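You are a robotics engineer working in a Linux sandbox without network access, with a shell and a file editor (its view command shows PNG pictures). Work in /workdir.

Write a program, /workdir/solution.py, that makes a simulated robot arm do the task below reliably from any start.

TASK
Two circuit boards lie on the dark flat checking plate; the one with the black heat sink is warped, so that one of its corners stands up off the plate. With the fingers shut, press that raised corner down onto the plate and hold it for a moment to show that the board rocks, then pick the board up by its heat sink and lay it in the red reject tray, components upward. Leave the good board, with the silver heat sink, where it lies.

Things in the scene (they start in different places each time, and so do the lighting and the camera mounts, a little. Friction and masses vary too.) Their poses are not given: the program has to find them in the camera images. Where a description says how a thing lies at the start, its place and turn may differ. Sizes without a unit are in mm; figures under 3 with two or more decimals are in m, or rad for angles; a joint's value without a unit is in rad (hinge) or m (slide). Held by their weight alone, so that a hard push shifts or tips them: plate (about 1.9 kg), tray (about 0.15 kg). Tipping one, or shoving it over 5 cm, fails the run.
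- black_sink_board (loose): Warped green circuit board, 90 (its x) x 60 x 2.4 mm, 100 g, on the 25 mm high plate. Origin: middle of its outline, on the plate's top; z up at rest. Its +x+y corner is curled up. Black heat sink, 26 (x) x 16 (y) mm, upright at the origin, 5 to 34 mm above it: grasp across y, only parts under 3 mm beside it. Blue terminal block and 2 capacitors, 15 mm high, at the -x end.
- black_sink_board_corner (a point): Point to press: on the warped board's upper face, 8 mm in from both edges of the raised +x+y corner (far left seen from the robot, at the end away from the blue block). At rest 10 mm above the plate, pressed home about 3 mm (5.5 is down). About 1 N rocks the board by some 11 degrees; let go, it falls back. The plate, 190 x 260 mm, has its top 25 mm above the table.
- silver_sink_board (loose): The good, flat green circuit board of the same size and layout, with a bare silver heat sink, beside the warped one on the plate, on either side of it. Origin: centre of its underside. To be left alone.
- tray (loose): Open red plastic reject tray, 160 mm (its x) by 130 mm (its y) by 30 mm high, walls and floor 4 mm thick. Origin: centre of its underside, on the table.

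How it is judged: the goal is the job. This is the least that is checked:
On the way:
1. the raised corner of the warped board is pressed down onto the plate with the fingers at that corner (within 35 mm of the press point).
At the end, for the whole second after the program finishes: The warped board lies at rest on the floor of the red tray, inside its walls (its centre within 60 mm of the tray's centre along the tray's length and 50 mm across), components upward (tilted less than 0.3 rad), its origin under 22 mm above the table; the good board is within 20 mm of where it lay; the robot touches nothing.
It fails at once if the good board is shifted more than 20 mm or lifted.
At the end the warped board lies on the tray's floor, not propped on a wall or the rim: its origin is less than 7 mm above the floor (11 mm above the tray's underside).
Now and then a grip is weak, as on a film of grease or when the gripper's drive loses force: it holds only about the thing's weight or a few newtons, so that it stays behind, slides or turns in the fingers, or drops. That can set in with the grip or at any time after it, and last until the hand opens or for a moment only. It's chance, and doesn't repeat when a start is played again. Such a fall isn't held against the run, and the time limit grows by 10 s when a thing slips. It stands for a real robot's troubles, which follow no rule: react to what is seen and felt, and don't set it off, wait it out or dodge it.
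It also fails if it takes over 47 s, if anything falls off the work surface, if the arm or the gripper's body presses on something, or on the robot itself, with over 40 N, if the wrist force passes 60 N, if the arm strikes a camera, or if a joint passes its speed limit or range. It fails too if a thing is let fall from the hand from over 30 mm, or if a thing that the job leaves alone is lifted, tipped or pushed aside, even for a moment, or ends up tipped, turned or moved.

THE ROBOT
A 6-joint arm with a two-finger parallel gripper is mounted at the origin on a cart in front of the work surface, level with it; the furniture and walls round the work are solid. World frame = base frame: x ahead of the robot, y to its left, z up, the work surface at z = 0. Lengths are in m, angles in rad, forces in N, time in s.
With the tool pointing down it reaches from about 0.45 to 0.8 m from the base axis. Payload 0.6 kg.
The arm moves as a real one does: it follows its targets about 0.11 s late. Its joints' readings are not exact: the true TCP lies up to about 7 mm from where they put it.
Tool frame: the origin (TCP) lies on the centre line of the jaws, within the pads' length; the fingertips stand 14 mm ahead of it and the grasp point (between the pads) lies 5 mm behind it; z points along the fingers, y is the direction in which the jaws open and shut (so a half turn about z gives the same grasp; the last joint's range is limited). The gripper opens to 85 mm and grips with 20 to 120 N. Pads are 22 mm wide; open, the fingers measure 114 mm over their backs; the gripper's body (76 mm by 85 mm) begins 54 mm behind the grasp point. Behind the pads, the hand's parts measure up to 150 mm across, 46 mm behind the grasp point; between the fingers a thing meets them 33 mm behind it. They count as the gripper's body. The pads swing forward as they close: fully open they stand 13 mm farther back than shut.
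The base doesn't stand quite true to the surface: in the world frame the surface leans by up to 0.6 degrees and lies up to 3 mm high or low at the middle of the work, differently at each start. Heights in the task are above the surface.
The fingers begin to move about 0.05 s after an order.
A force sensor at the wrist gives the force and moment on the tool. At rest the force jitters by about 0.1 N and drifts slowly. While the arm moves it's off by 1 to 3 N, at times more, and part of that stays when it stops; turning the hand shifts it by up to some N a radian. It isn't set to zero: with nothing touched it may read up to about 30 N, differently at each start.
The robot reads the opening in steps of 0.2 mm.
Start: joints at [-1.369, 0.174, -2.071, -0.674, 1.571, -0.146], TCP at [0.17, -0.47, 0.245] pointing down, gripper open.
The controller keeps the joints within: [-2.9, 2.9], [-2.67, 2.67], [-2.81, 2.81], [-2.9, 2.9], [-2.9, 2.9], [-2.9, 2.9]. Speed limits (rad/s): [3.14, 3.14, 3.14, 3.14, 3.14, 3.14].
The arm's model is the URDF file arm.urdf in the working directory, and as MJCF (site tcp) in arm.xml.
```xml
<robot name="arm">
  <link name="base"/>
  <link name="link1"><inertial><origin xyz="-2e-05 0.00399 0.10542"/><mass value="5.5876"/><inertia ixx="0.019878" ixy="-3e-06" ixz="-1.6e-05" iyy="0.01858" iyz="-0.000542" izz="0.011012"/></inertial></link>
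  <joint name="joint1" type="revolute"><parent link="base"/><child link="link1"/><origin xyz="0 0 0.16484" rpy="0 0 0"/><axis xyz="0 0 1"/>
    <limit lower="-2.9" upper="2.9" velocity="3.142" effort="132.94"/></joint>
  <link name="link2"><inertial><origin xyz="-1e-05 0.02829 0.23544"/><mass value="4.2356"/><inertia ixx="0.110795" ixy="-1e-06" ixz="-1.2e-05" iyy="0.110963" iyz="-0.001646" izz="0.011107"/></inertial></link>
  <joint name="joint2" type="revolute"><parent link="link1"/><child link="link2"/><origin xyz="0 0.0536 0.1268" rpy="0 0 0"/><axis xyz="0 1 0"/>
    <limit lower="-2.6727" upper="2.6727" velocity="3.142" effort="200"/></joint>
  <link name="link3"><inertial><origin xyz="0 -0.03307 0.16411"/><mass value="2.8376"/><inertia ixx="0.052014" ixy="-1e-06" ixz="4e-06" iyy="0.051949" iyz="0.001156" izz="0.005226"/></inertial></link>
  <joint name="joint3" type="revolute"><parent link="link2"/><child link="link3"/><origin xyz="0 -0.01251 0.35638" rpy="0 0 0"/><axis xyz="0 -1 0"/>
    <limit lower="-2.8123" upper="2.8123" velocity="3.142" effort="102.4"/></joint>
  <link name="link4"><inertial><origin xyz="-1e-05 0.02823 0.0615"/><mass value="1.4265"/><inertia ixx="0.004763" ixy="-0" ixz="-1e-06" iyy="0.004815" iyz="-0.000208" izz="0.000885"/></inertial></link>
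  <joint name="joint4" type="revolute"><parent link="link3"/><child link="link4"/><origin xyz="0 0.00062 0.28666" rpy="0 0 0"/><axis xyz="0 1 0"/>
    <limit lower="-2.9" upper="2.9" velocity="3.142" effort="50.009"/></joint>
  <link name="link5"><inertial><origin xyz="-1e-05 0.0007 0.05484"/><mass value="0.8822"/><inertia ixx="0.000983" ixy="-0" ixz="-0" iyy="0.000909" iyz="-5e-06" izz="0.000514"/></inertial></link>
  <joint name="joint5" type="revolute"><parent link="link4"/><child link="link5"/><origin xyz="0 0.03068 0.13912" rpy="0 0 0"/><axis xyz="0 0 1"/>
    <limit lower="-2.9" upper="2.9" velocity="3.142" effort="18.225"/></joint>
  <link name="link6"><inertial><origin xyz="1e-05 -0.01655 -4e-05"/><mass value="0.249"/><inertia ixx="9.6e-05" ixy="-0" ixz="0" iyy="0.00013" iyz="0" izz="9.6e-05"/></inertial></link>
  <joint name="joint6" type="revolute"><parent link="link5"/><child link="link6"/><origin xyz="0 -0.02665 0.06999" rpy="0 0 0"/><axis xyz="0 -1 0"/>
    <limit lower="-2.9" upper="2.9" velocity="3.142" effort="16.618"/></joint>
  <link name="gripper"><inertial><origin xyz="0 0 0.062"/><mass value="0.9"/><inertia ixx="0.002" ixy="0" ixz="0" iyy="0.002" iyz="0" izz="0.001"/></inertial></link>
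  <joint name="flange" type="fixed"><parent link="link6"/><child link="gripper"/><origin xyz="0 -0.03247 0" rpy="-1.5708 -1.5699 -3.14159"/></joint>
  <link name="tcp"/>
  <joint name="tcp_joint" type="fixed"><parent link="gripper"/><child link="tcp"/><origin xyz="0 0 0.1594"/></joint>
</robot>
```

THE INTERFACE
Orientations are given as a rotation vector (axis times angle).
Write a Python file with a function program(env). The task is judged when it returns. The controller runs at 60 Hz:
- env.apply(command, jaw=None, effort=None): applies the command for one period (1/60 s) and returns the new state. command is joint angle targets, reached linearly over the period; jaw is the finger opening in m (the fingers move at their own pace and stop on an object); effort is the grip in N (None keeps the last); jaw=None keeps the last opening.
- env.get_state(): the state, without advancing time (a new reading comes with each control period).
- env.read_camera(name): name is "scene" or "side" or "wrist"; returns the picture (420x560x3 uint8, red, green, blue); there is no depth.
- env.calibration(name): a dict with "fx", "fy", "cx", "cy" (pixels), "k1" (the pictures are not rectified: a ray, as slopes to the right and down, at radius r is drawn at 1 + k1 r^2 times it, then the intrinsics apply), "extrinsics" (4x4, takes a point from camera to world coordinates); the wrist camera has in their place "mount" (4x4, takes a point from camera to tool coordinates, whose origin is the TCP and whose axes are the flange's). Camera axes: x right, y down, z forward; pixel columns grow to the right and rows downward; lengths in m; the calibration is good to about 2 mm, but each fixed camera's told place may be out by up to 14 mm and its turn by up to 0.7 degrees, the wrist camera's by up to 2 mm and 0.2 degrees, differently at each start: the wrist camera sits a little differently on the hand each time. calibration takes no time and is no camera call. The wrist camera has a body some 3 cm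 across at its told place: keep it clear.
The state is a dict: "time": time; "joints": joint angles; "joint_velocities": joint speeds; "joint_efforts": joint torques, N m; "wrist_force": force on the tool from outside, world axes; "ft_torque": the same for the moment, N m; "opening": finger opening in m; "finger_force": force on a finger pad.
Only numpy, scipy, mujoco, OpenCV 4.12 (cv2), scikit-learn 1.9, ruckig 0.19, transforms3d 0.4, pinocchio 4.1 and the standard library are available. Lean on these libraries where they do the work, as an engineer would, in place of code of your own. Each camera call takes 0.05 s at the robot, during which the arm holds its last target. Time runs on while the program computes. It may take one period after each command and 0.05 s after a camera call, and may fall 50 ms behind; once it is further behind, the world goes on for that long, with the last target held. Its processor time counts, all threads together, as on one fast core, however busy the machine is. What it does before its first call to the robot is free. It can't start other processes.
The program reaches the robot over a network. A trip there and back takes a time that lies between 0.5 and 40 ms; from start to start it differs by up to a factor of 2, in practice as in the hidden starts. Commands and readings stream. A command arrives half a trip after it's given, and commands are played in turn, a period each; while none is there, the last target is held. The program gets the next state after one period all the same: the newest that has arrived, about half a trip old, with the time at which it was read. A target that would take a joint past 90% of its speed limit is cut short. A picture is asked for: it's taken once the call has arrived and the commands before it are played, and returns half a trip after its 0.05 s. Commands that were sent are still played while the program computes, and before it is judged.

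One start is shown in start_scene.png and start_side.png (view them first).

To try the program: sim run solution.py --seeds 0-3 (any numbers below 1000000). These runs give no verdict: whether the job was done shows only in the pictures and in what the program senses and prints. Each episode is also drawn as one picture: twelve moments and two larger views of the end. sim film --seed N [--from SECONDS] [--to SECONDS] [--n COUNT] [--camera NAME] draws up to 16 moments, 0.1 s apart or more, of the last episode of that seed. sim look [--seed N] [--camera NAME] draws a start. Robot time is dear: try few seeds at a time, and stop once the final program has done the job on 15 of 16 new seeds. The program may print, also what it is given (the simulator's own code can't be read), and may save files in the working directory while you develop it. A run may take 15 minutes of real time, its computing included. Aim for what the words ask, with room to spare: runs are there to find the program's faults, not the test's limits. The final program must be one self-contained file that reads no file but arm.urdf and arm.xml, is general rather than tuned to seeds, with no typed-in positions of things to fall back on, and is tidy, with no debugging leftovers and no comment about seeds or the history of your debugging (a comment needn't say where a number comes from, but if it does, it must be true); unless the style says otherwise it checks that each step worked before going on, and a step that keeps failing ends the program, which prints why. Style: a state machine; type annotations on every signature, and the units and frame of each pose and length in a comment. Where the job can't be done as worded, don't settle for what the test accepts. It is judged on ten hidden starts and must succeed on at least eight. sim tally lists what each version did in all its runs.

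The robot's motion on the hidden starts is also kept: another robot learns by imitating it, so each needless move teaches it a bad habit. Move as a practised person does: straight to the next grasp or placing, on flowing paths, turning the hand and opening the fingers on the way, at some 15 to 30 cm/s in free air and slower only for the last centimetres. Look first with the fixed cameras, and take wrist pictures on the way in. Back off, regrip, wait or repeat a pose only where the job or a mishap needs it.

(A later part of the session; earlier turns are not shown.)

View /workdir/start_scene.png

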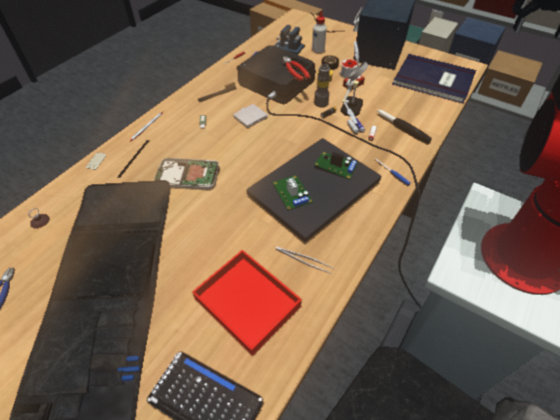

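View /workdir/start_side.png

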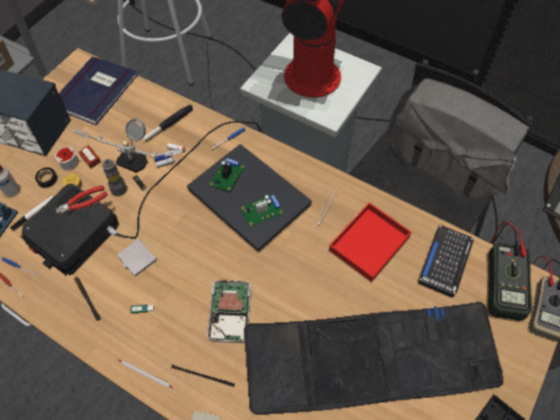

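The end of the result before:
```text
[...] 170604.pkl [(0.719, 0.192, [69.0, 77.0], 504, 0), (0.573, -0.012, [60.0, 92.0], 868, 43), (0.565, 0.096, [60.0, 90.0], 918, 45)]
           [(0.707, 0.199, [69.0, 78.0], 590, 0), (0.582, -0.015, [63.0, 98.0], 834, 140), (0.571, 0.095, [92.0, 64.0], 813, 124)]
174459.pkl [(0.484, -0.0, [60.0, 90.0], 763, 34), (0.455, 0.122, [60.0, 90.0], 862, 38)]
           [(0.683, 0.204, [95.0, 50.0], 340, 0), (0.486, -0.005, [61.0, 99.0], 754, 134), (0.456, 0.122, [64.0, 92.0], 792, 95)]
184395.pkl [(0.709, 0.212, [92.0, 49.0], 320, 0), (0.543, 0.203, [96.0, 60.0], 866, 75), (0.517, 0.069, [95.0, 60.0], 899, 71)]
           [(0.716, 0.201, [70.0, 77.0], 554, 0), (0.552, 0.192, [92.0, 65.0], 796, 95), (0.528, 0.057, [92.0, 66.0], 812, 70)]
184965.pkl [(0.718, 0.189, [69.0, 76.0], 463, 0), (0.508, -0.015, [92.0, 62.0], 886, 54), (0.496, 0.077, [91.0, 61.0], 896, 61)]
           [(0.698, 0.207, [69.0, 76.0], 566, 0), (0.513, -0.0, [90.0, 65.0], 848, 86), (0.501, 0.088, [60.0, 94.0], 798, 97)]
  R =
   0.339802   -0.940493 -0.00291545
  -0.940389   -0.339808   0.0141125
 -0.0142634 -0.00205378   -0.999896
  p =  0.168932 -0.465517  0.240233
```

```bash
cd /workdir; cat > explore.py <<'E'
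import numpy as np, cv2, pickle, pinocchio as pin
from ruckig import Ruckig, InputParameter, OutputParameter, Result
m=pin.buildModelFromUrdf('arm.urdf');da=m.createData();F=m.getFrameId('tcp')
def fk(q):
    pin.framesForwardKinematics(m,da,q);return da.oMf[F].homogeneous.copy()
def ik(T,q):
    q=q.copy()
    for _ in range(4):
        A=fk(q);e=np.r_[T[:3,3]-A[:3,3],pin.log3(T[:3,:3]@A[:3,:3].T)]
        q+=np.linalg.solve(pin.computeFrameJacobian(m,da,q,F,pin.LOCAL_WORLD_ALIGNED),e)
    return q
def pose(p):
    c,s=np.cos(p[3]),np.sin(p[3]);T=np.eye(4);T[:3,:3]=[[c,s,0],[s,-c,0],[0,0,-1]];T[:3,3]=p[:3];return T
def proj(cal,T,P):
    p=(P-T[:3,3])@T[:3,:3]; s=p[...,:2]/p[...,2:]
    s=s*(1+cal['k1']*(s**2).sum(-1,keepdims=True))
    return s*[cal['fx'],cal['fy']]+[cal['cx'],cal['cy']]
def program(env):
    im=env.read_camera('side');cal=env.calibration('side');T=cal['extrinsics']
    X,Y=np.meshgrid(np.arange(.25,.9,.002),np.arange(-.5,.7,.002),indexing='ij')
    uv=proj(cal,T,np.stack([X,Y,X*0+.028],-1)).astype('f4');t=cv2.remap(im,uv[...,0],uv[...,1],1).astype('f4')
    r,g,b=t[...,0],t[...,1],t[...,2]
    gm=(g-np.maximum(r,b))>0.15*g+3;bl=(b-np.maximum(r,g))>0.25*b+5
    n,l,s,c=cv2.connectedComponentsWithStats(cv2.morphologyEx((gm|bl).astype('u1'),cv2.MORPH_CLOSE,np.ones((3,3))))
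    B=[]
    for i in range(1,n):
        k=l==i
        if (k&gm).sum()<200 or (k&bl).sum()<2: continue
        R=cv2.minAreaRect(np.c_[X[k],Y[k]].astype('f4')*1000);a=np.radians(R[2]+(90 if R[1][0]<R[1][1] else 0));a=(a+np.pi/2)%np.pi-np.pi/2
        c=np.array(R[0])/1000;u=proj(cal,T,np.r_[c,.05]).round().astype(int)
        B.append((im[u[1]-1:u[1]+2,u[0]-1:u[0]+2].mean(),c,a))
    _,c,a=min(B,key=lambda x:x[0]);print(B)
    st=env.get_state();q=np.array([-1.369,0.174,-2.071,-0.674,1.571,-0.146]);A=fk(q)
    otg=Ruckig(4,1/60);I=InputParameter(4);O=OutputParameter(4)
    I.current_position=[*A[:3,3],np.arctan2(A[1,0],A[0,0])]
    I.max_acceleration=[.8,.8,.8,4];I.max_jerk=[5,5,5,25]
    log=[];pics=[]
    def snap():
        s0=env.get_state();im=env.read_camera('wrist');pics.append(dict(im=im,s0=s0,s1=env.get_state(),i=len(log)))
    def step(jaw):
        nonlocal q
        res=otg.update(I,O);O.pass_to_input(I);q=ik(pose(O.new_position),q);s=env.apply(q,jaw);log.append((q,s));return res
    def go(p,v=.25,jaw=None,snaps=(),hold=0):
        I.target_position=list(p);I.max_velocity=[v,v,v,1.2];k=0
        while step(jaw)==Result.Working:
            k+=1
            if k in snaps:snap()
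        for _ in range(hold):step(jaw)
    R=np.array([[np.cos(a),-np.sin(a)],[np.sin(a),np.cos(a)]]);k=c+R@[.037,.022]
    go([*k,.245,a],jaw=0,hold=30);snap()
    go([*k,.15,a],v=.12,snaps=(20,40),hold=30);snap()
    go([*k,.11,a],hold=30);snap()
    go([*k,.075+.025,a],hold=30);snap()
    go([*c,.10,a],jaw=.05,hold=40);snap()
    pickle.dump(dict(log=log,pics=pics,cal=env.calibration('wrist'),c=c,a=a),open('/workdir/data/ex_%d.pkl'%int(c[0]*1e5),'wb'))
E
sim run explore.py --seeds 0-3; cat > v.py <<'E'
import pickle,glob,cv2,numpy as np
R=[]
for f in sorted(glob.glob('data/ex_*')):
    d=pickle.load(open(f,'rb'));R.append(np.hstack([d['pics'][i]['im'] for i in (1,3,5,6)]))
cv2.imwrite('pics/e.png',np.vstack(R)[...,::-1])
E
python v.py
```

View /workdir/pics/e.png

```text
seed 0: ran (10.3 s)
  peaks (forces smoothed over 0.04 s; joint_speed as a share of its limit): {'wrist_N': 1.91, 'joint_speed': 0.24}
  printed:
    [(np.float64(181.5185185185185), array([0.44988626, 0.1946769 ]), np.float64(-0.21406076052087997)), (np.float64(33.7037037037037), array([0.491, 0.093]), np.float64(0.0))]
seed 1: ran (10.19 s)
  peaks (forces smoothed over 0.04 s; joint_speed as a share of its limit): {'wrist_N': 1.78, 'joint_speed': 0.24}
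  printed:
    [(np.float64(33.44444444444444), array([0.49589178, 0.07692192]), np.float64(0.037020115454054814)), (np.float64(151.74074074074073), array([ 0.50893573, -0.01454931]), np.float64(0.2741674407966137))]
seed 2: ran (10.12 s)
  peaks (forces smoothed over 0.04 s; joint_speed as a share of its limit): {'wrist_N': 1.92, 'joint_speed': 0.24}
  printed:
    [(np.float64(183.2962962962963), array([0.48327606, 0.14802715]), np.float64(0.34302406999185764)), (np.float64(35.7037037037037), array([0.54559998, 0.0312    ]), np.float64(0.3217505061777093))]
seed 3: ran (9.74 s)
  peaks (forces smoothed over 0.04 s; joint_speed as a share of its limit): {'wrist_N': 1.77, 'joint_speed': 0.24}
  printed:
    [(np.float64(38.074074074074076), array([ 0.49585876, -0.0311647 ]), np.float64(0.07677188517247413)), (np.float64(156.44444444444446), array([0.51520007, 0.10560001]), np.float64(0.4636475906407118))]
seed 0 drawn, picture: /workdir/pics/film_30_0.png
seed 1 drawn, picture: /workdir/pics/film_30_1.png
seed 2 drawn, picture: /workdir/pics/film_30_2.png
seed 3 drawn, picture: /workdir/pics/film_30_3.png
4 run
```

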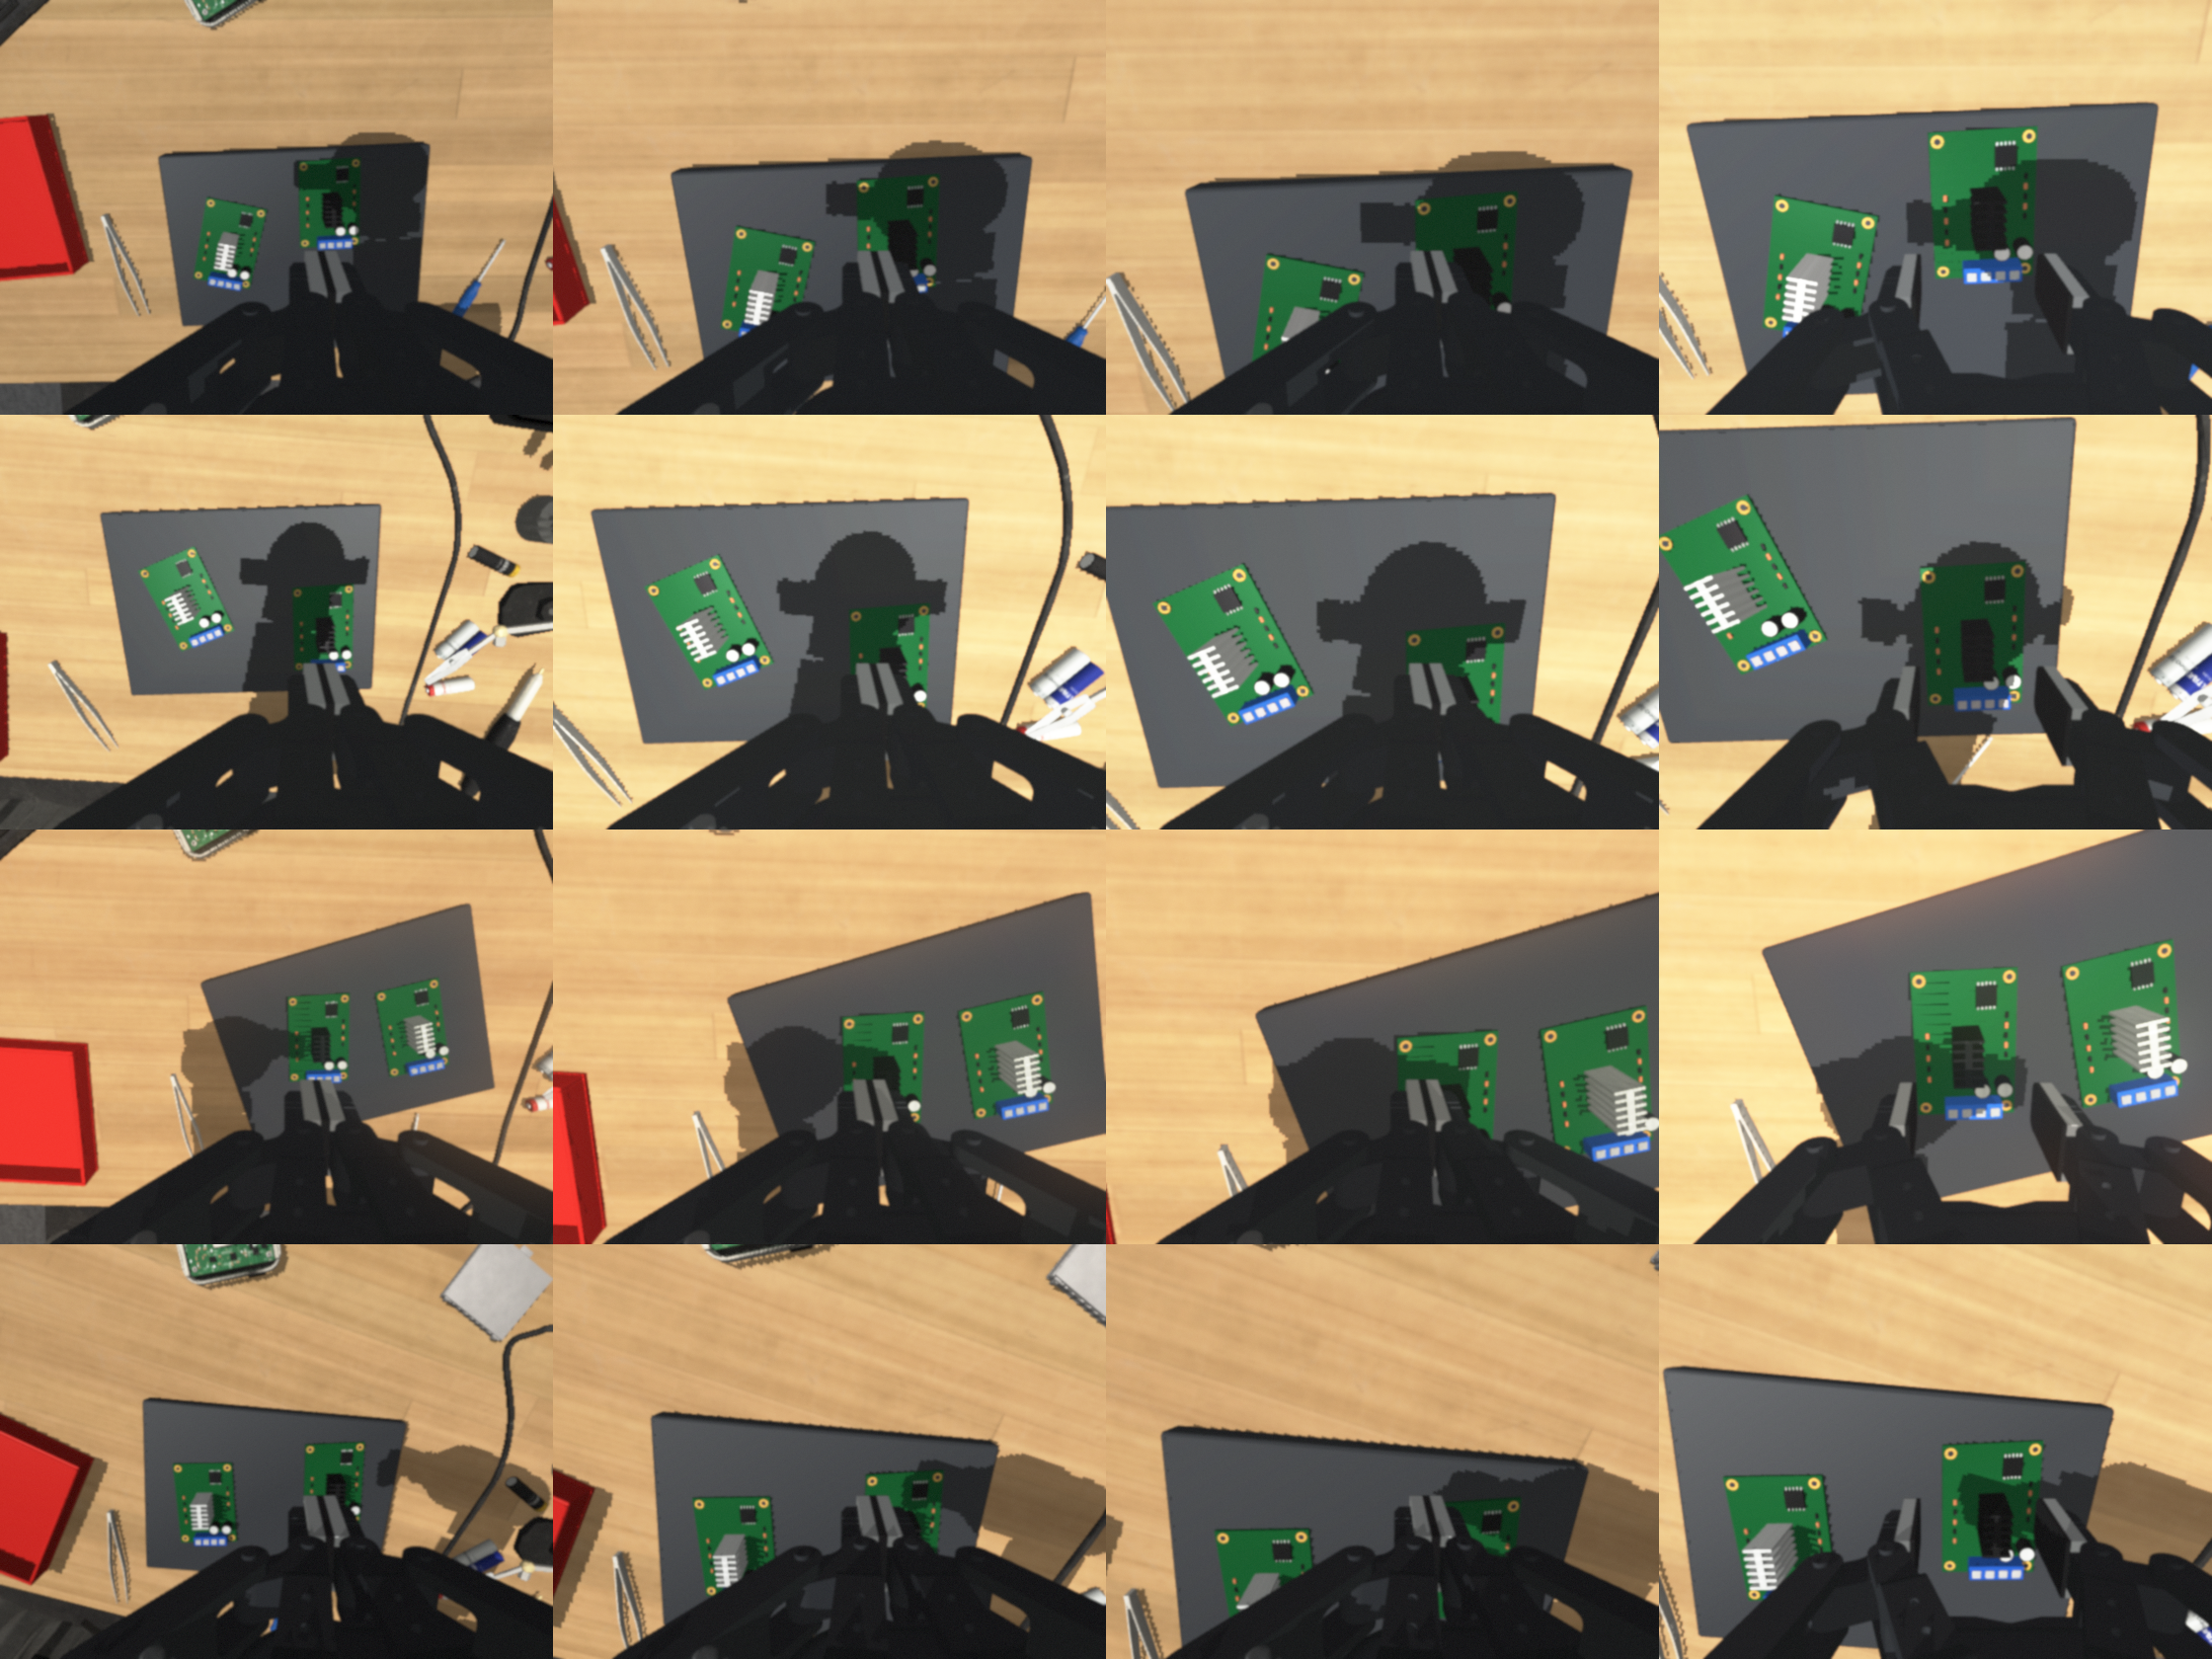

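```bash
cd /workdir; cat > v2.py <<'E'
import pickle,glob,cv2,numpy as np
from explore import fk,proj
np.set_printoptions(precision=4,suppress=True,linewidth=150)
R=[]
for f in sorted(glob.glob('data/ex_*')):
    d=pickle.load(open(f,'rb'));p=d['pics'][6]
    R.append(cv2.resize(p['im'][110:350,240:420],None,fx=3,fy=3,interpolation=cv2.INTER_CUBIC))
    for p in d['pics']:
        q,s=d['log'][p['i']-1]
        print(p['s0']['time'],p['s1']['time'],d['log'][min(p['i'],len(d['log'])-1)][1]['time'],(fk(s['joints'])-fk(q))[:3,3]*1000,s['wrist_force'],s['opening'],s['finger_force'])
    print()
cv2.imwrite('pics/e.png',np.hstack(R)[...,::-1])
import matplotlib;matplotlib.use('Agg');import matplotlib.pyplot as P
fig,a=P.subplots(4,1,figsize=(14,12));t=[s['time'] for q,s in d['log']]
C=np.array([fk(q)[:3,3] for q,s in d['log']]);M=np.array([fk(s['joints'])[:3,3] for q,s in d['log']])
a[0].plot(t,C,t,M);a[1].plot(t[7:],(M[7:]-C[:-7])*1000);a[1].grid();a[2].plot(t,[s['wrist_force']-d['log'][0][1]['wrist_force'] for q,s in d['log']]);a[3].plot(t,[s['opening'] for q,s in d['log']]);P.savefig('pics/p.png')
E
python v2.py
```

View /workdir/pics/e.png

View /workdir/pics/film_30_0.png

```text
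3.3833 3.475 3.4917 [-0.2957  0.2007 -0.0602] [  3.2757   7.8298 -13.9954] 0.0 0.0
3.8083 3.8917 3.9083 [ 1.3112  0.1545 16.3359] [  3.6073   7.6055 -13.0708] 0.0 0.0
4.225 4.3167 4.3333 [ 0.5288 -0.0226 16.8643] [  3.4548   6.9883 -13.688 ] 0.0 0.0
5.2667 5.35 5.3667 [ 0.2528 -0.0409  0.4086] [  3.5132   7.587  -13.623 ] 0.0 0.0
6.5 6.5917 6.6083 [ 0.1306 -0.0458  0.1161] [  3.4645   8.0907 -13.6757] 0.0 0.0
7.5083 7.5917 7.6083 [-0.0316 -0.0583 -0.0709] [  3.252    8.0696 -13.7909] 0.0 0.0
8.8917 8.9833 8.8917 [ 0.03    0.0221 -0.0251] [  3.2426   7.8046 -13.4742] 0.04992 0.0

2.9 2.9833 3.0 [-0.204  -0.0169 -0.0196] [ 3.6571 -0.0303  0.1118] 0.0 0.0
3.3167 3.4 3.4167 [ 1.2852 -0.2171 15.5284] [ 4.1825 -0.4962  1.3814] 0.0 0.0
3.7333 3.8167 3.8333 [ 0.5796 -0.2015 15.932 ] [ 3.6332 -0.3786  0.5683] 0.0 0.0
4.7667 4.8417 4.8583 [ 0.2273 -0.0834  0.3903] [ 3.39   -0.0455  0.1598] 0.0 0.0
5.9917 6.075 6.0917 [0.1024 0.0052 0.1041] [3.4434 0.0939 0.0469] 0.0 0.0
6.9917 7.075 7.0917 [-0.0296  0.0309 -0.0591] [ 3.7158 -0.1627  0.2349] 0.0 0.0
8.3583 8.4333 8.3583 [ 0.0362  0.1241 -0.021 ] [ 3.429  -0.0174  0.0009] 0.04992 0.0

3.3333 3.4167 3.4333 [-0.2721  0.189  -0.0197] [ 1.3166 -6.9362 -3.5798] 0.0 0.0
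3.75 3.8333 3.85 [ 1.3171  0.1122 16.3423] [ 2.5099 -6.7827 -2.5217] 0.0 0.0
4.1667 4.2417 4.2583 [ 0.5115 -0.0433 16.8396] [ 0.9423 -6.9926 -3.8582] 0.0 0.0
5.1917 5.275 5.2917 [ 0.2752 -0.0537  0.451 ] [ 1.3861 -7.0542 -3.0427] 0.0 0.0
6.425 6.5083 6.525 [ 0.1342 -0.0605  0.1185] [ 1.5453 -6.7613 -3.244 ] 0.0 0.0
7.425 7.5083 7.525 [-0.0309 -0.0662 -0.0702] [ 1.1869 -7.1356 -3.456 ] 0.0 0.0
8.7917 8.875 8.7917 [ 0.0327  0.0295 -0.021 ] [ 1.3992 -6.6851 -3.403 ] 0.04992 0.0

3.1917 3.2917 3.3083 [-0.2697  0.1593 -0.0521] [ -0.4535  -2.6548 -11.5709] 0.0 0.0
3.625 3.7167 3.7333 [ 1.3141  0.0317 17.1644] [ -0.2229  -3.5071 -10.3588] 0.0 0.0
4.05 4.1417 4.1583 [ 0.3508  0.0034 17.714 ] [  0.468   -3.2928 -12.4016] 0.0 0.0
5.0917 5.1833 5.2 [ 0.2775 -0.0188  0.5014] [ -0.184   -2.6993 -11.4344] 0.0 0.0
6.3333 6.4333 6.45 [ 0.2373 -0.0274  0.2245] [ -0.1544  -2.8445 -11.4607] 0.0 0.0
7.35 7.45 7.4667 [-0.1028 -0.0267 -0.1358] [ -0.6265  -2.622  -11.3824] 0.0 0.0
8.7167 8.8083 8.7167 [ 0.026   0.0839 -0.0046] [ -0.2632  -2.7536 -11.5333] 0.04992 0.0

Traceback (most recent call last):
  File "/workdir/v2.py", line 13, in <module>
    import matplotlib;matplotlib.use('Agg');import matplotlib.pyplot as P
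    ^^^^^^^^^^^^^^^^^
ModuleNotFoundError: No module named 'matplotlib'
```

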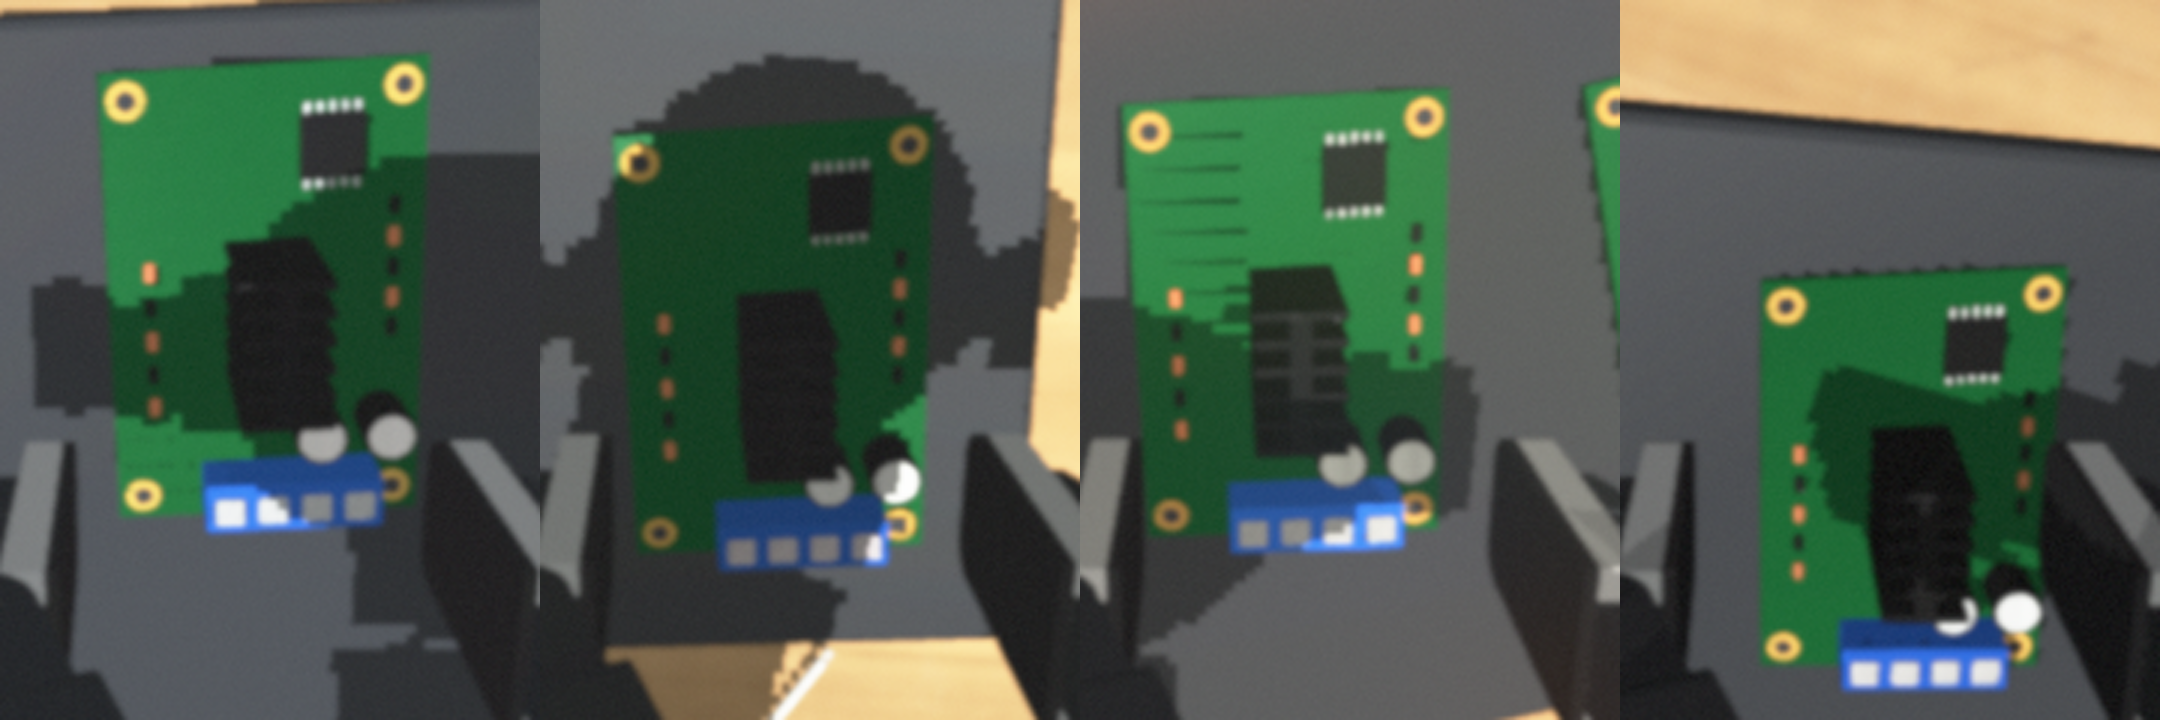

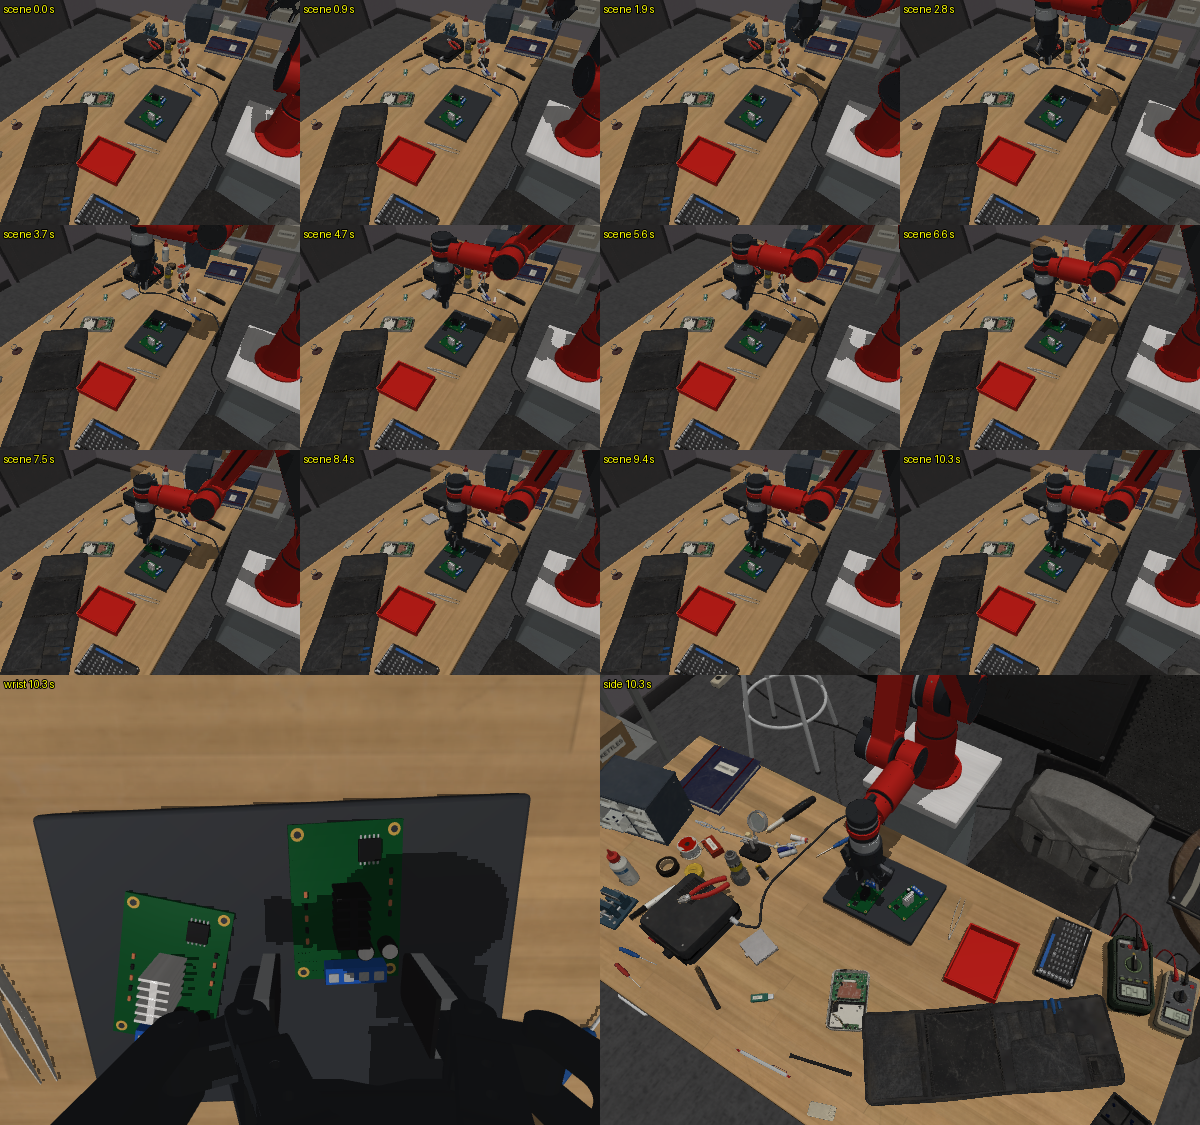

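```bash
cd /workdir; cat > ba.py <<'E'
import pickle,glob,cv2,numpy as np,time
from explore import fk,proj
from scipy.optimize import least_squares
from scipy.spatial.transform import Rotation as Ro
np.set_printoptions(precision=2,suppress=True,linewidth=150)
def blobs(im):
    r,g,b=cv2.split(im.astype('f4'));s=r+g+b+20
    w=(r-b)/s;green=((g-np.maximum(r,b))/s>.08).astype('f4')
    th=cv2.morphologyEx(w,cv2.MORPH_TOPHAT,np.ones((25,25),'u1'))
    m=((th>.1)&(w>.05)).astype('u1')
    cs,_=cv2.findContours(m,cv2.RETR_EXTERNAL,cv2.CHAIN_APPROX_NONE);out=[]
    for c in cs:
        x,y,W,H=cv2.boundingRect(c)
        if W*H<4 or max(W,H)>26:continue
        k=np.zeros((H,W),'u1');cv2.fillConvexPoly(k,cv2.convexHull(c)-[x,y],1)
        p=np.argwhere(k).mean(0)[::-1]+[x,y]
        gf=green[max(y-4,0):y+H+4,max(x-4,0):x+W+4].mean()
        if gf>.15: out.append((*p,k.sum(),gf))
    return np.array(out)
def back(cal,T,uv,z):
    K=np.array([[cal['fx'],0,cal['cx']],[0,cal['fy'],cal['cy']],[0,0,1]])
    s=cv2.undistortPoints(uv.reshape(-1,1,2).copy(),K,np.array([cal['k1'],0,0,0]))[:,0];d=np.c_[s,np.ones(len(s))]@T[:3,:3].T
    return T[:3,3]+d*((z-T[2,3])/d[:,2:])
if __name__=='__main__':
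  L0=np.array([[40,25,12],[40,-25,2.4],[-40,25,2.4],[-40,-25,2.4],[3,22,3],[-10,22,3],[-22,22,3],[9,-24,3],[-3,-24,3.]])/1000
  obs=[];vis=[];P0=[];DS=[]
  for n,f in enumerate(sorted(glob.glob('data/ex_*'))):
    d=pickle.load(open(f,'rb'));cal=d['cal'];DS.append(d)
    p=d['pics'][6];B=blobs(p['im']);T=fk(p['s1']['joints'])@cal['mount'];W=back(cal,T,B[:,:2],.028)
    R=Ro.from_euler('z',d['a']).as_matrix();loc=(W-np.r_[d['c'],0])@R
    best=max(((sum(np.linalg.norm(loc[:,None,:2]-o-L0[:,:2],axis=2).min(0)<.005),tuple(o)) for o in loc[:,:2]-L0[1,:2] if np.linalg.norm(o)<.04))
    print(best);print(np.c_[(loc[:,:2]-best[1])*1000,B[:,2:]][np.abs(loc[:,1]-best[1][1])<.04])
    c=np.r_[d['c'],.025]+R@np.r_[best[1],0];P0.append([*c,0,0,d['a']]);row=[]
    for i,p in enumerate(d['pics']):
        B=blobs(p['im']);T=fk(p['s1']['joints'])@cal['mount'];u=proj(cal,T,L0@R.T+c)
        D=np.linalg.norm(u[:,None]-B[:,:2],axis=2)
        for j in range(9):
            if D[j].min()<7 and j!=3: obs.append((n,i,j,B[D[j].argmin(),:2],T))
        im=p['im'].copy()
        for b in B:cv2.circle(im,(int(b[0]),int(b[1])),8,(255,0,255))
        if i in(0,2,3,6):row.append(im)
    vis.append(np.hstack(row))
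  cv2.imwrite('pics/e.png',np.vstack(vis)[...,::-1])
  def unpack(x):
    L=L0.copy();L[0]=x[:3];L[4:,:2]=x[3:13].reshape(5,2);return L,x[13:].reshape(-1,6)
  def res(x,O):
    L,P=unpack(x);return np.concatenate([proj(cal,T,Ro.from_rotvec(P[n,3:]).apply(L[j])+P[n,:3])-u for n,i,j,u,T in O]+[P[:,3:5].ravel()*100])
  O=[o for o in obs if o[1] not in(1,2)]
  s=least_squares(res,np.r_[L0[0],L0[4:,:2].ravel(),np.ravel(P0)],args=(O,),loss='soft_l1',x_scale=.001);L,P=unpack(s.x);print(L*1000,P*1000,np.std(s.fun))
  for n,d in enumerate(DS):
    for i in range(7):
      p=d['pics'][i];OO=[o for o in obs if o[:2]==(n,i)]
      if not OO: continue
      T=fk(p['s1']['joints'])@cal['mount']
      e=np.array([proj(cal,T,Ro.from_rotvec(P[n,3:]).apply(L[o[2]])+P[n,:3])-o[3] for o in OO])
      print(n,i,len(OO),e.mean(0),e.std(0),(fk(p['s1']['joints'])-fk(p['s0']['joints']))[2,3]*1000)
E
python ba.py
```

View /workdir/pics/e.png

```text
(np.int64(9), (np.float64(0.012903925529486639), np.float64(-0.009358289201805488)))
[[-44.28  22.91 143.     0.48]
 [-41.68 -29.27 106.     0.21]
 [-24.69  20.61  42.     0.82]
 [-10.63  21.24  44.     0.81]
 [ -1.26 -25.86  44.     0.81]
 [  3.63  21.91  44.     0.81]
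 [ 11.08 -25.18  51.     0.83]
 [ 36.81  26.64 204.     0.54]
 [ 40.   -25.   190.     0.5 ]]
(np.int64(9), (np.float64(0.0017153960451033665), np.float64(-0.003599571685626437)))
[[-41.81  22.24 128.     0.48]
 [-39.68 -28.44 111.     0.18]
 [-22.93  20.24  41.     0.84]
 [ -9.51  20.73  44.     0.86]
 [ -0.25 -25.4   47.     0.85]
 [  4.23  21.33  45.     0.85]
 [ 11.7  -25.02  42.     0.82]
 [ 36.34  25.79 180.     0.56]
 [ 40.   -25.   166.     0.48]]
(np.int64(9), (np.float64(0.006687527087326894), np.float64(0.0013762591930271788)))
[[-42.86  23.14 131.     0.5 ]
 [-41.05 -28.34 112.     0.21]
 [-23.33  20.84  41.     0.82]
 [ -9.5   21.3   44.     0.82]
 [ -0.75 -25.46  47.     0.85]
 [  4.49  21.8   47.     0.84]
 [ 11.51 -25.02  47.     0.82]
 [ 37.34  26.42 197.     0.52]
 [ 40.   -25.   184.     0.53]]
(np.int64(8), (np.float64(-0.02768391385929009), np.float64(-0.016011299628164007)))
[[-40.01  25.34 121.     0.46]
 [-23.36 -11.95   2.     0.25]
 [-21.52  22.28  32.     0.84]
 [ -8.1   22.14  39.     0.85]
 [ -0.15 -24.17  39.     0.82]
 [  5.41  22.34  42.     0.83]
 [ 11.71 -24.1   40.     0.84]
 [ 37.41  25.39 172.     0.51]
 [ 40.   -25.   163.     0.51]]
[[ 39.87  25.26  10.6 ]
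 [ 40.   -25.     2.4 ]
 [-40.    25.     2.4 ]
 [-40.   -25.     2.4 ]
 [  6.43  21.94   3.  ]
 [ -7.29  21.98   3.  ]
 [-20.74  22.08   3.  ]
 [ 12.04 -23.9    3.  ]
 [  0.09 -23.91   3.  ]] [[503.57  83.11  30.99   1.01  -0.94  40.59]
 [497.34 -35.97  26.8   -0.68  -3.57 113.52]
 [502.55  77.68  29.15  -0.65   1.75  66.74]
 [524.88   7.62  26.96   1.29   0.15 321.25]] 0.3815506289434626
0 0 8 [-0.32  0.39] [0.11 0.1 ] 0.015146513373143211
0 1 8 [0.39 0.87] [0.48 0.41] -9.731469561818946
0 2 7 [0.77 2.26] [0.45 0.33] -10.641077185432751
0 3 6 [-0.23  0.  ] [0.09 0.28] -0.15712501264672496
0 4 5 [0.02 0.1 ] [0.25 0.27] -0.04263357014436253
0 5 4 [-0.02 -0.22] [0.13 0.13] -0.06797318646462047
0 6 7 [ 0.38 -0.18] [0.17 0.17] -0.011176972172483035
1 0 8 [-0.59  0.3 ] [0.09 0.13] -0.006670144991394178
1 1 8 [0.59 1.02] [0.49 0.57] -9.969249417921516
1 2 7 [0.61 3.01] [0.57 0.97] -9.682119055793304
1 3 5 [-0.25  0.  ] [0.08 0.14] -0.1414165830055103
1 4 4 [-0.02 -0.02] [0.09 0.18] -0.024566574801959673
1 5 4 [ 0.29 -0.13] [0.18 0.12] -0.07257079544162326
1 6 8 [ 0.33 -0.09] [0.22 0.26] -0.012148172580245253
2 0 8 [-0.7  0.4] [0.07 0.18] -0.010540305652007032
2 1 8 [0.01 1.01] [0.5  0.46] -9.760983237249166
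2 2 8 [0.1  2.69] [0.41 1.04] -8.665587854713607
2 3 5 [-0.28  0.05] [0.06 0.1 ] -0.18621504374541353
2 4 4 [0.1  0.03] [0.08 0.09] -0.04830665546060042
2 5 4 [ 0.19 -0.08] [0.13 0.09] -0.07342180502240003
2 6 8 [ 0.37 -0.21] [0.21 0.15] -0.01123197334773618
3 0 6 [-1.17  0.29] [0.09 0.14] 0.0033795793822066766
3 1 6 [0.46 1.35] [0.54 0.2 ] -10.577210520645947
3 2 5 [0.44 0.71] [0.84 4.82] -10.569851639785298
3 3 4 [-0.27  0.2 ] [0.17 0.06] -0.21280809961535252
3 4 3 [ 0.36 -0.15] [0.03 0.04] -0.1695945833384005
3 5 2 [ 0.24 -0.07] [0.04 0.05] -0.041235965239000416
3 6 8 [ 0.28 -0.16] [0.15 0.42] -0.010099530245888388
```

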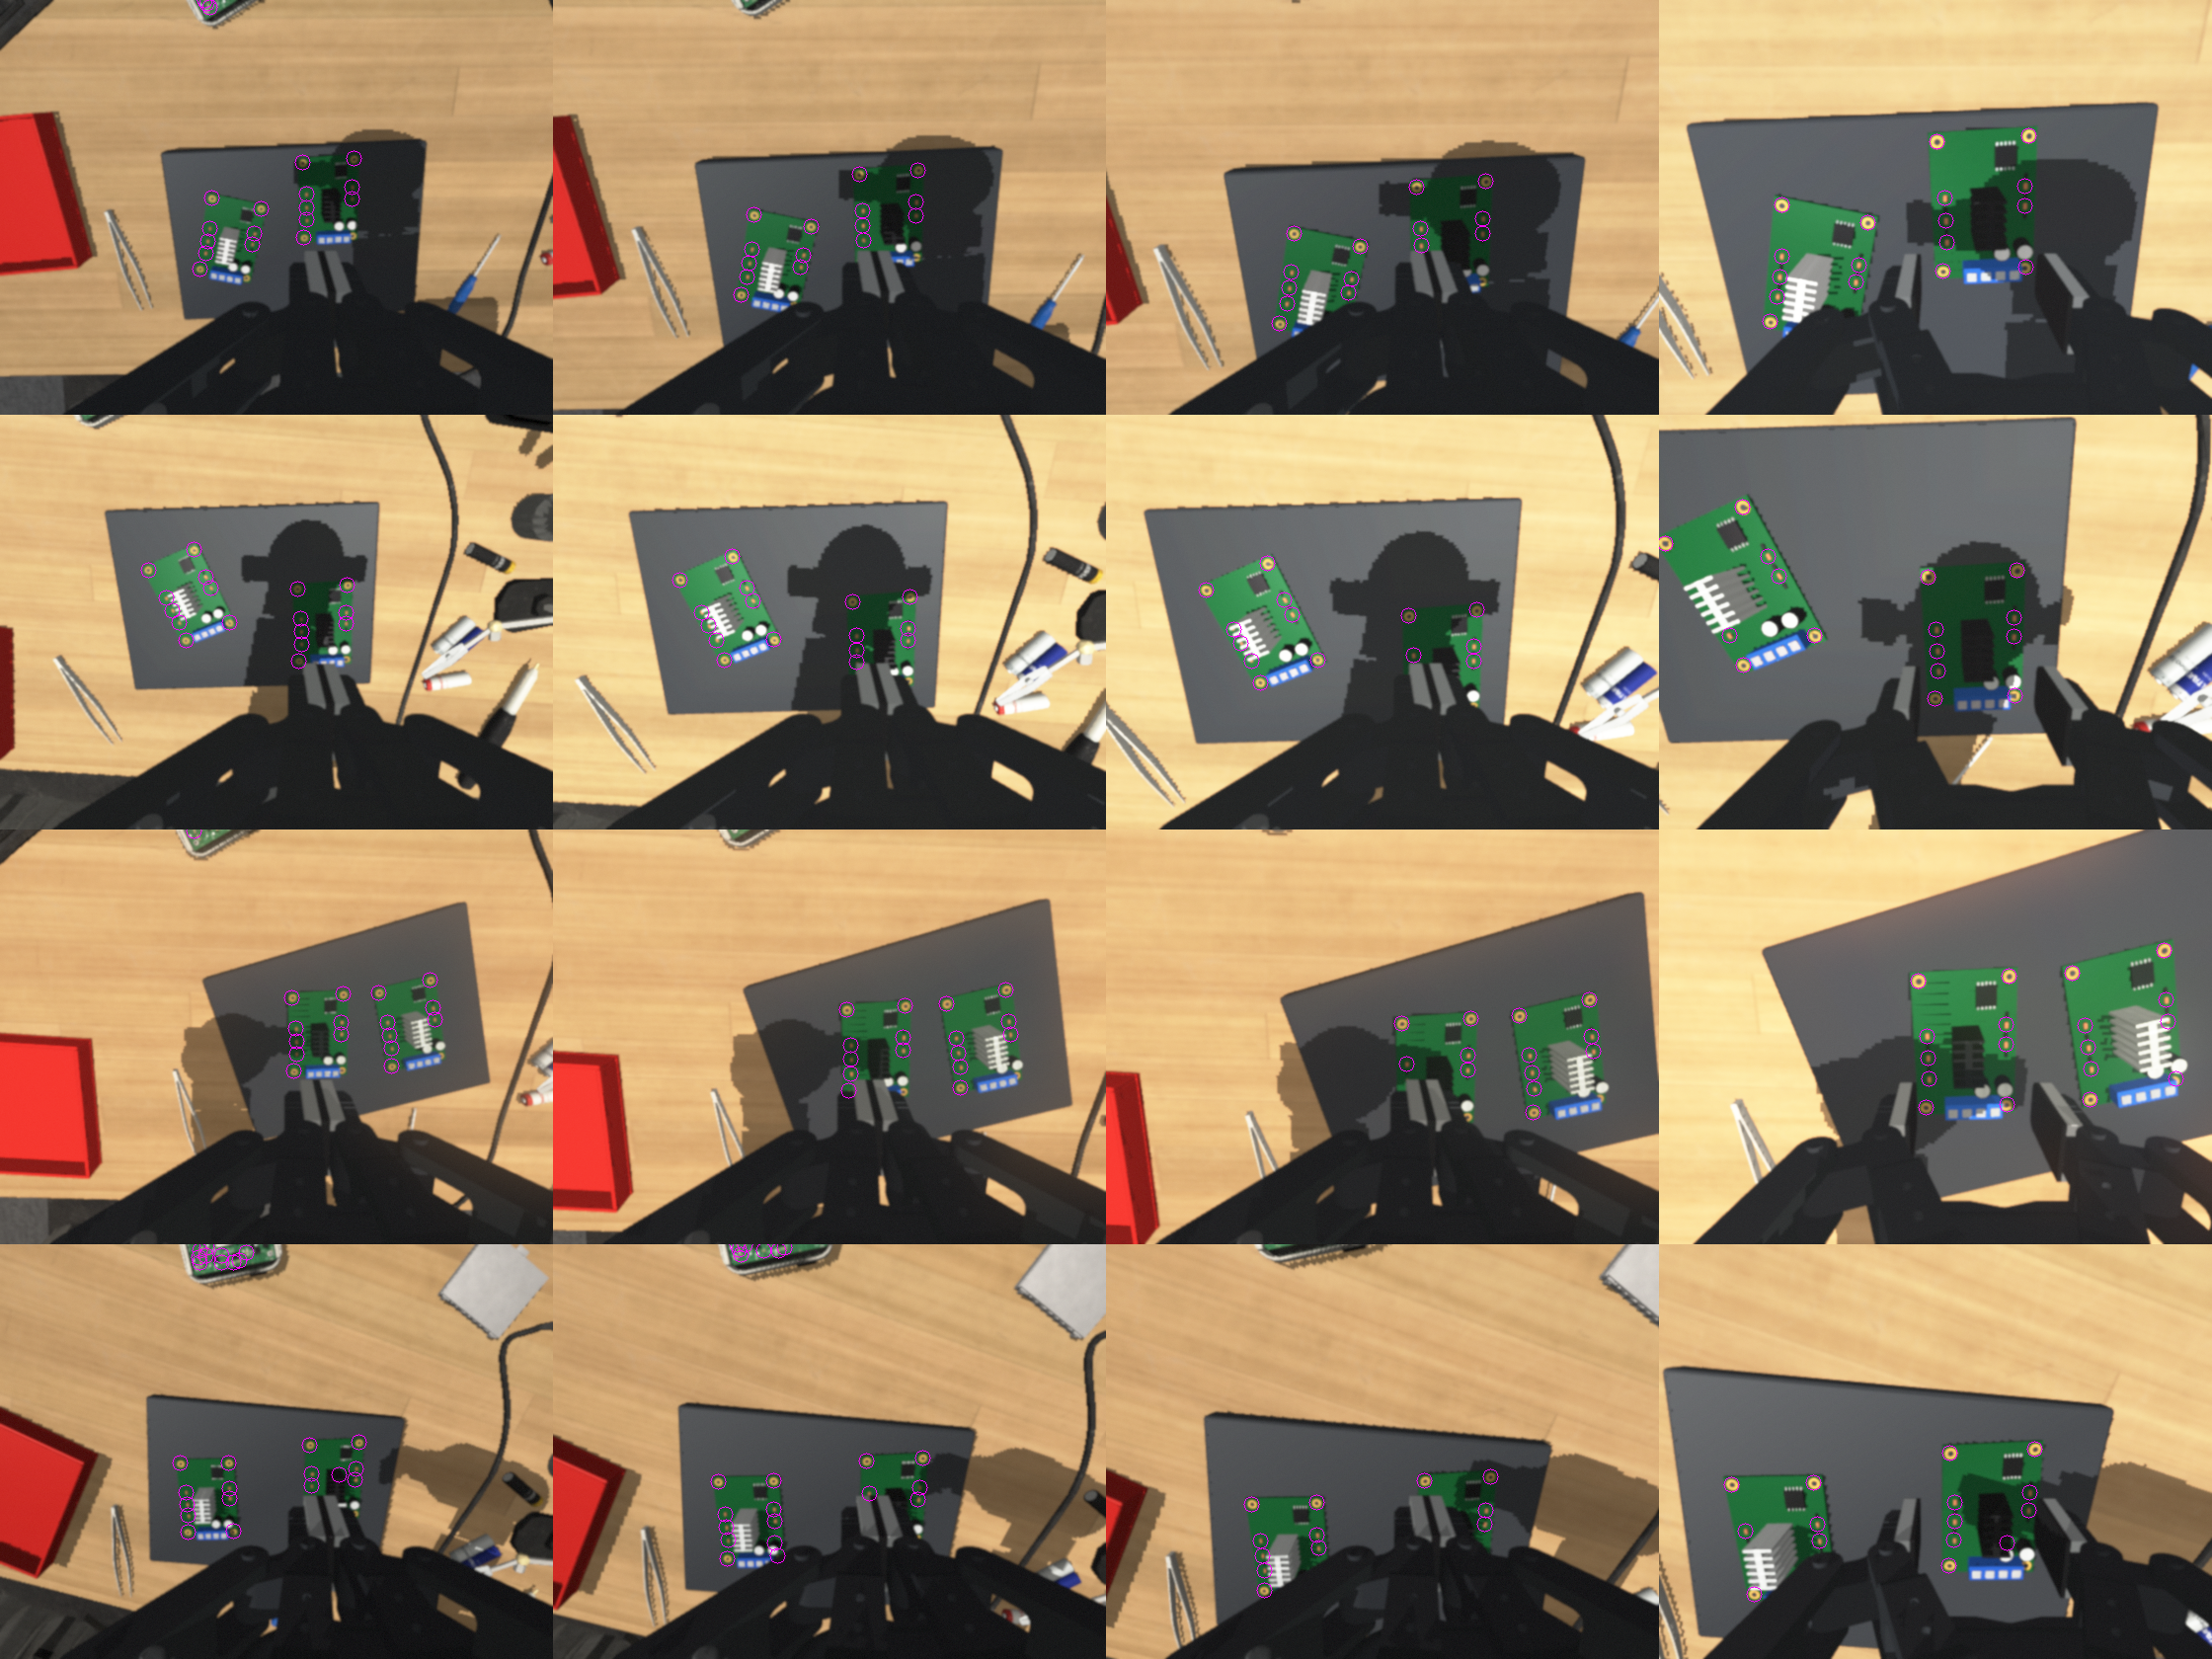

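```bash
cd /workdir; cat > ba2.py <<'E'
exec(open('ba.py').read().replace("      print(n,i,len(OO)","      0 and print(n,i,len(OO)").replace("print(best);print(","(").replace("cv2.imwrite","(lambda *a:0)"))
from scipy.interpolate import CubicHermiteSpline as H
for dt in np.arange(0,.08,.01):
  E=[]
  for n,i,j,u,T in obs:
    if i not in(1,2):continue
    p=DS[n]['pics'][i];a,b=p['s0'],p['s1']
    T=fk(H([a['time'],b['time']],[a['joints'],b['joints']],[a['joint_velocities'],b['joint_velocities']])(b['time']-dt))@cal['mount']
    E.append(proj(cal,T,Ro.from_rotvec(P[n,3:]).apply(L[j])+P[n,:3])-u)
  print(dt,np.median(E,0),np.median(np.abs(E)))
d=DS[0];i=d['pics'][1]['i']
for q,s in d['log'][i-3:i+18]:print(round(s['time'],3),round(fk(q)[2,3]*1e3,1),round(fk(s['joints'])[2,3]*1e3,1),round((fk(s['joints']+.001*s['joint_velocities'])-fk(s['joints']))[2,3]*1e6),s['wrist_force'])
print([round(s['opening']*1000) for q,s in d['log'][:70:3]])
E
python ba2.py
```

```text
[[ 39.87  25.26  10.6 ]
 [ 40.   -25.     2.4 ]
 [-40.    25.     2.4 ]
 [-40.   -25.     2.4 ]
 [  6.43  21.94   3.  ]
 [ -7.29  21.98   3.  ]
 [-20.74  22.08   3.  ]
 [ 12.04 -23.9    3.  ]
 [  0.09 -23.91   3.  ]] [[503.57  83.11  30.99   1.01  -0.94  40.59]
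 [497.34 -35.97  26.8   -0.68  -3.57 113.52]
 [502.55  77.68  29.15  -0.65   1.75  66.74]
 [524.88   7.62  26.96   1.29   0.15 321.25]] 0.3815506289434626
0.0 [0.3  1.62] 1.032312128544035
0.01 [0.16 1.41] 0.8629103237877729
0.02 [-0.01  1.17] 0.6587673414136361
0.03 [-0.16  0.92] 0.5634538711674111
0.04 [-0.3   0.66] 0.5288078846100461
0.05 [-0.46  0.43] 0.4531852574744164
0.06 [-0.66  0.09] 0.42323872193253465
0.07 [-0.75 -0.27] 0.5638878183168572
3.775 227.6 242.4 -59 [  3.48   7.57 -12.39]
3.792 225.6 241.3 -77 [  3.58   7.5  -12.35]
3.808 223.6 239.9 -92 [  3.61   7.61 -13.07]
3.908 221.6 228.1 -125 [  4.18   8.11 -14.57]
3.925 219.6 226.1 -114 [  3.23   8.1  -15.11]
3.942 217.6 224.3 -92 [  2.92   8.23 -16.05]
3.958 215.6 223.0 -65 [  2.87   7.88 -15.74]
3.975 213.6 222.2 -37 [  2.56   7.45 -15.63]
3.992 211.6 221.8 -11 [  2.51   8.17 -14.83]
4.008 209.6 221.7 0 [  2.74   8.28 -14.1 ]
4.025 207.6 221.7 -5 [  2.86   8.38 -12.88]
4.042 205.6 221.5 -23 [  3.64   8.16 -11.75]
4.058 203.6 220.9 -49 [  3.94   7.93 -11.1 ]
4.075 201.6 219.8 -79 [  4.15   7.64 -11.2 ]
4.092 199.6 218.2 -108 [  3.98   7.57 -11.83]
4.108 197.6 216.3 -128 [  4.12   7.56 -12.14]
4.125 195.6 214.0 -141 [  3.59   6.81 -13.2 ]
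4.142 193.6 211.6 -145 [  3.28   6.65 -13.96]
4.158 191.6 209.2 -143 [  3.33   6.35 -14.14]
4.175 189.6 206.9 -138 [  3.04   7.3  -13.9 ]
4.192 187.6 204.6 -132 [  3.36   7.15 -14.04]
[85, 85, 82, 75, 69, 61, 54, 47, 39, 31, 23, 15, 7, 1, 0, 0, 0, 0, 0, 0, 0, 0, 0, 0]
```

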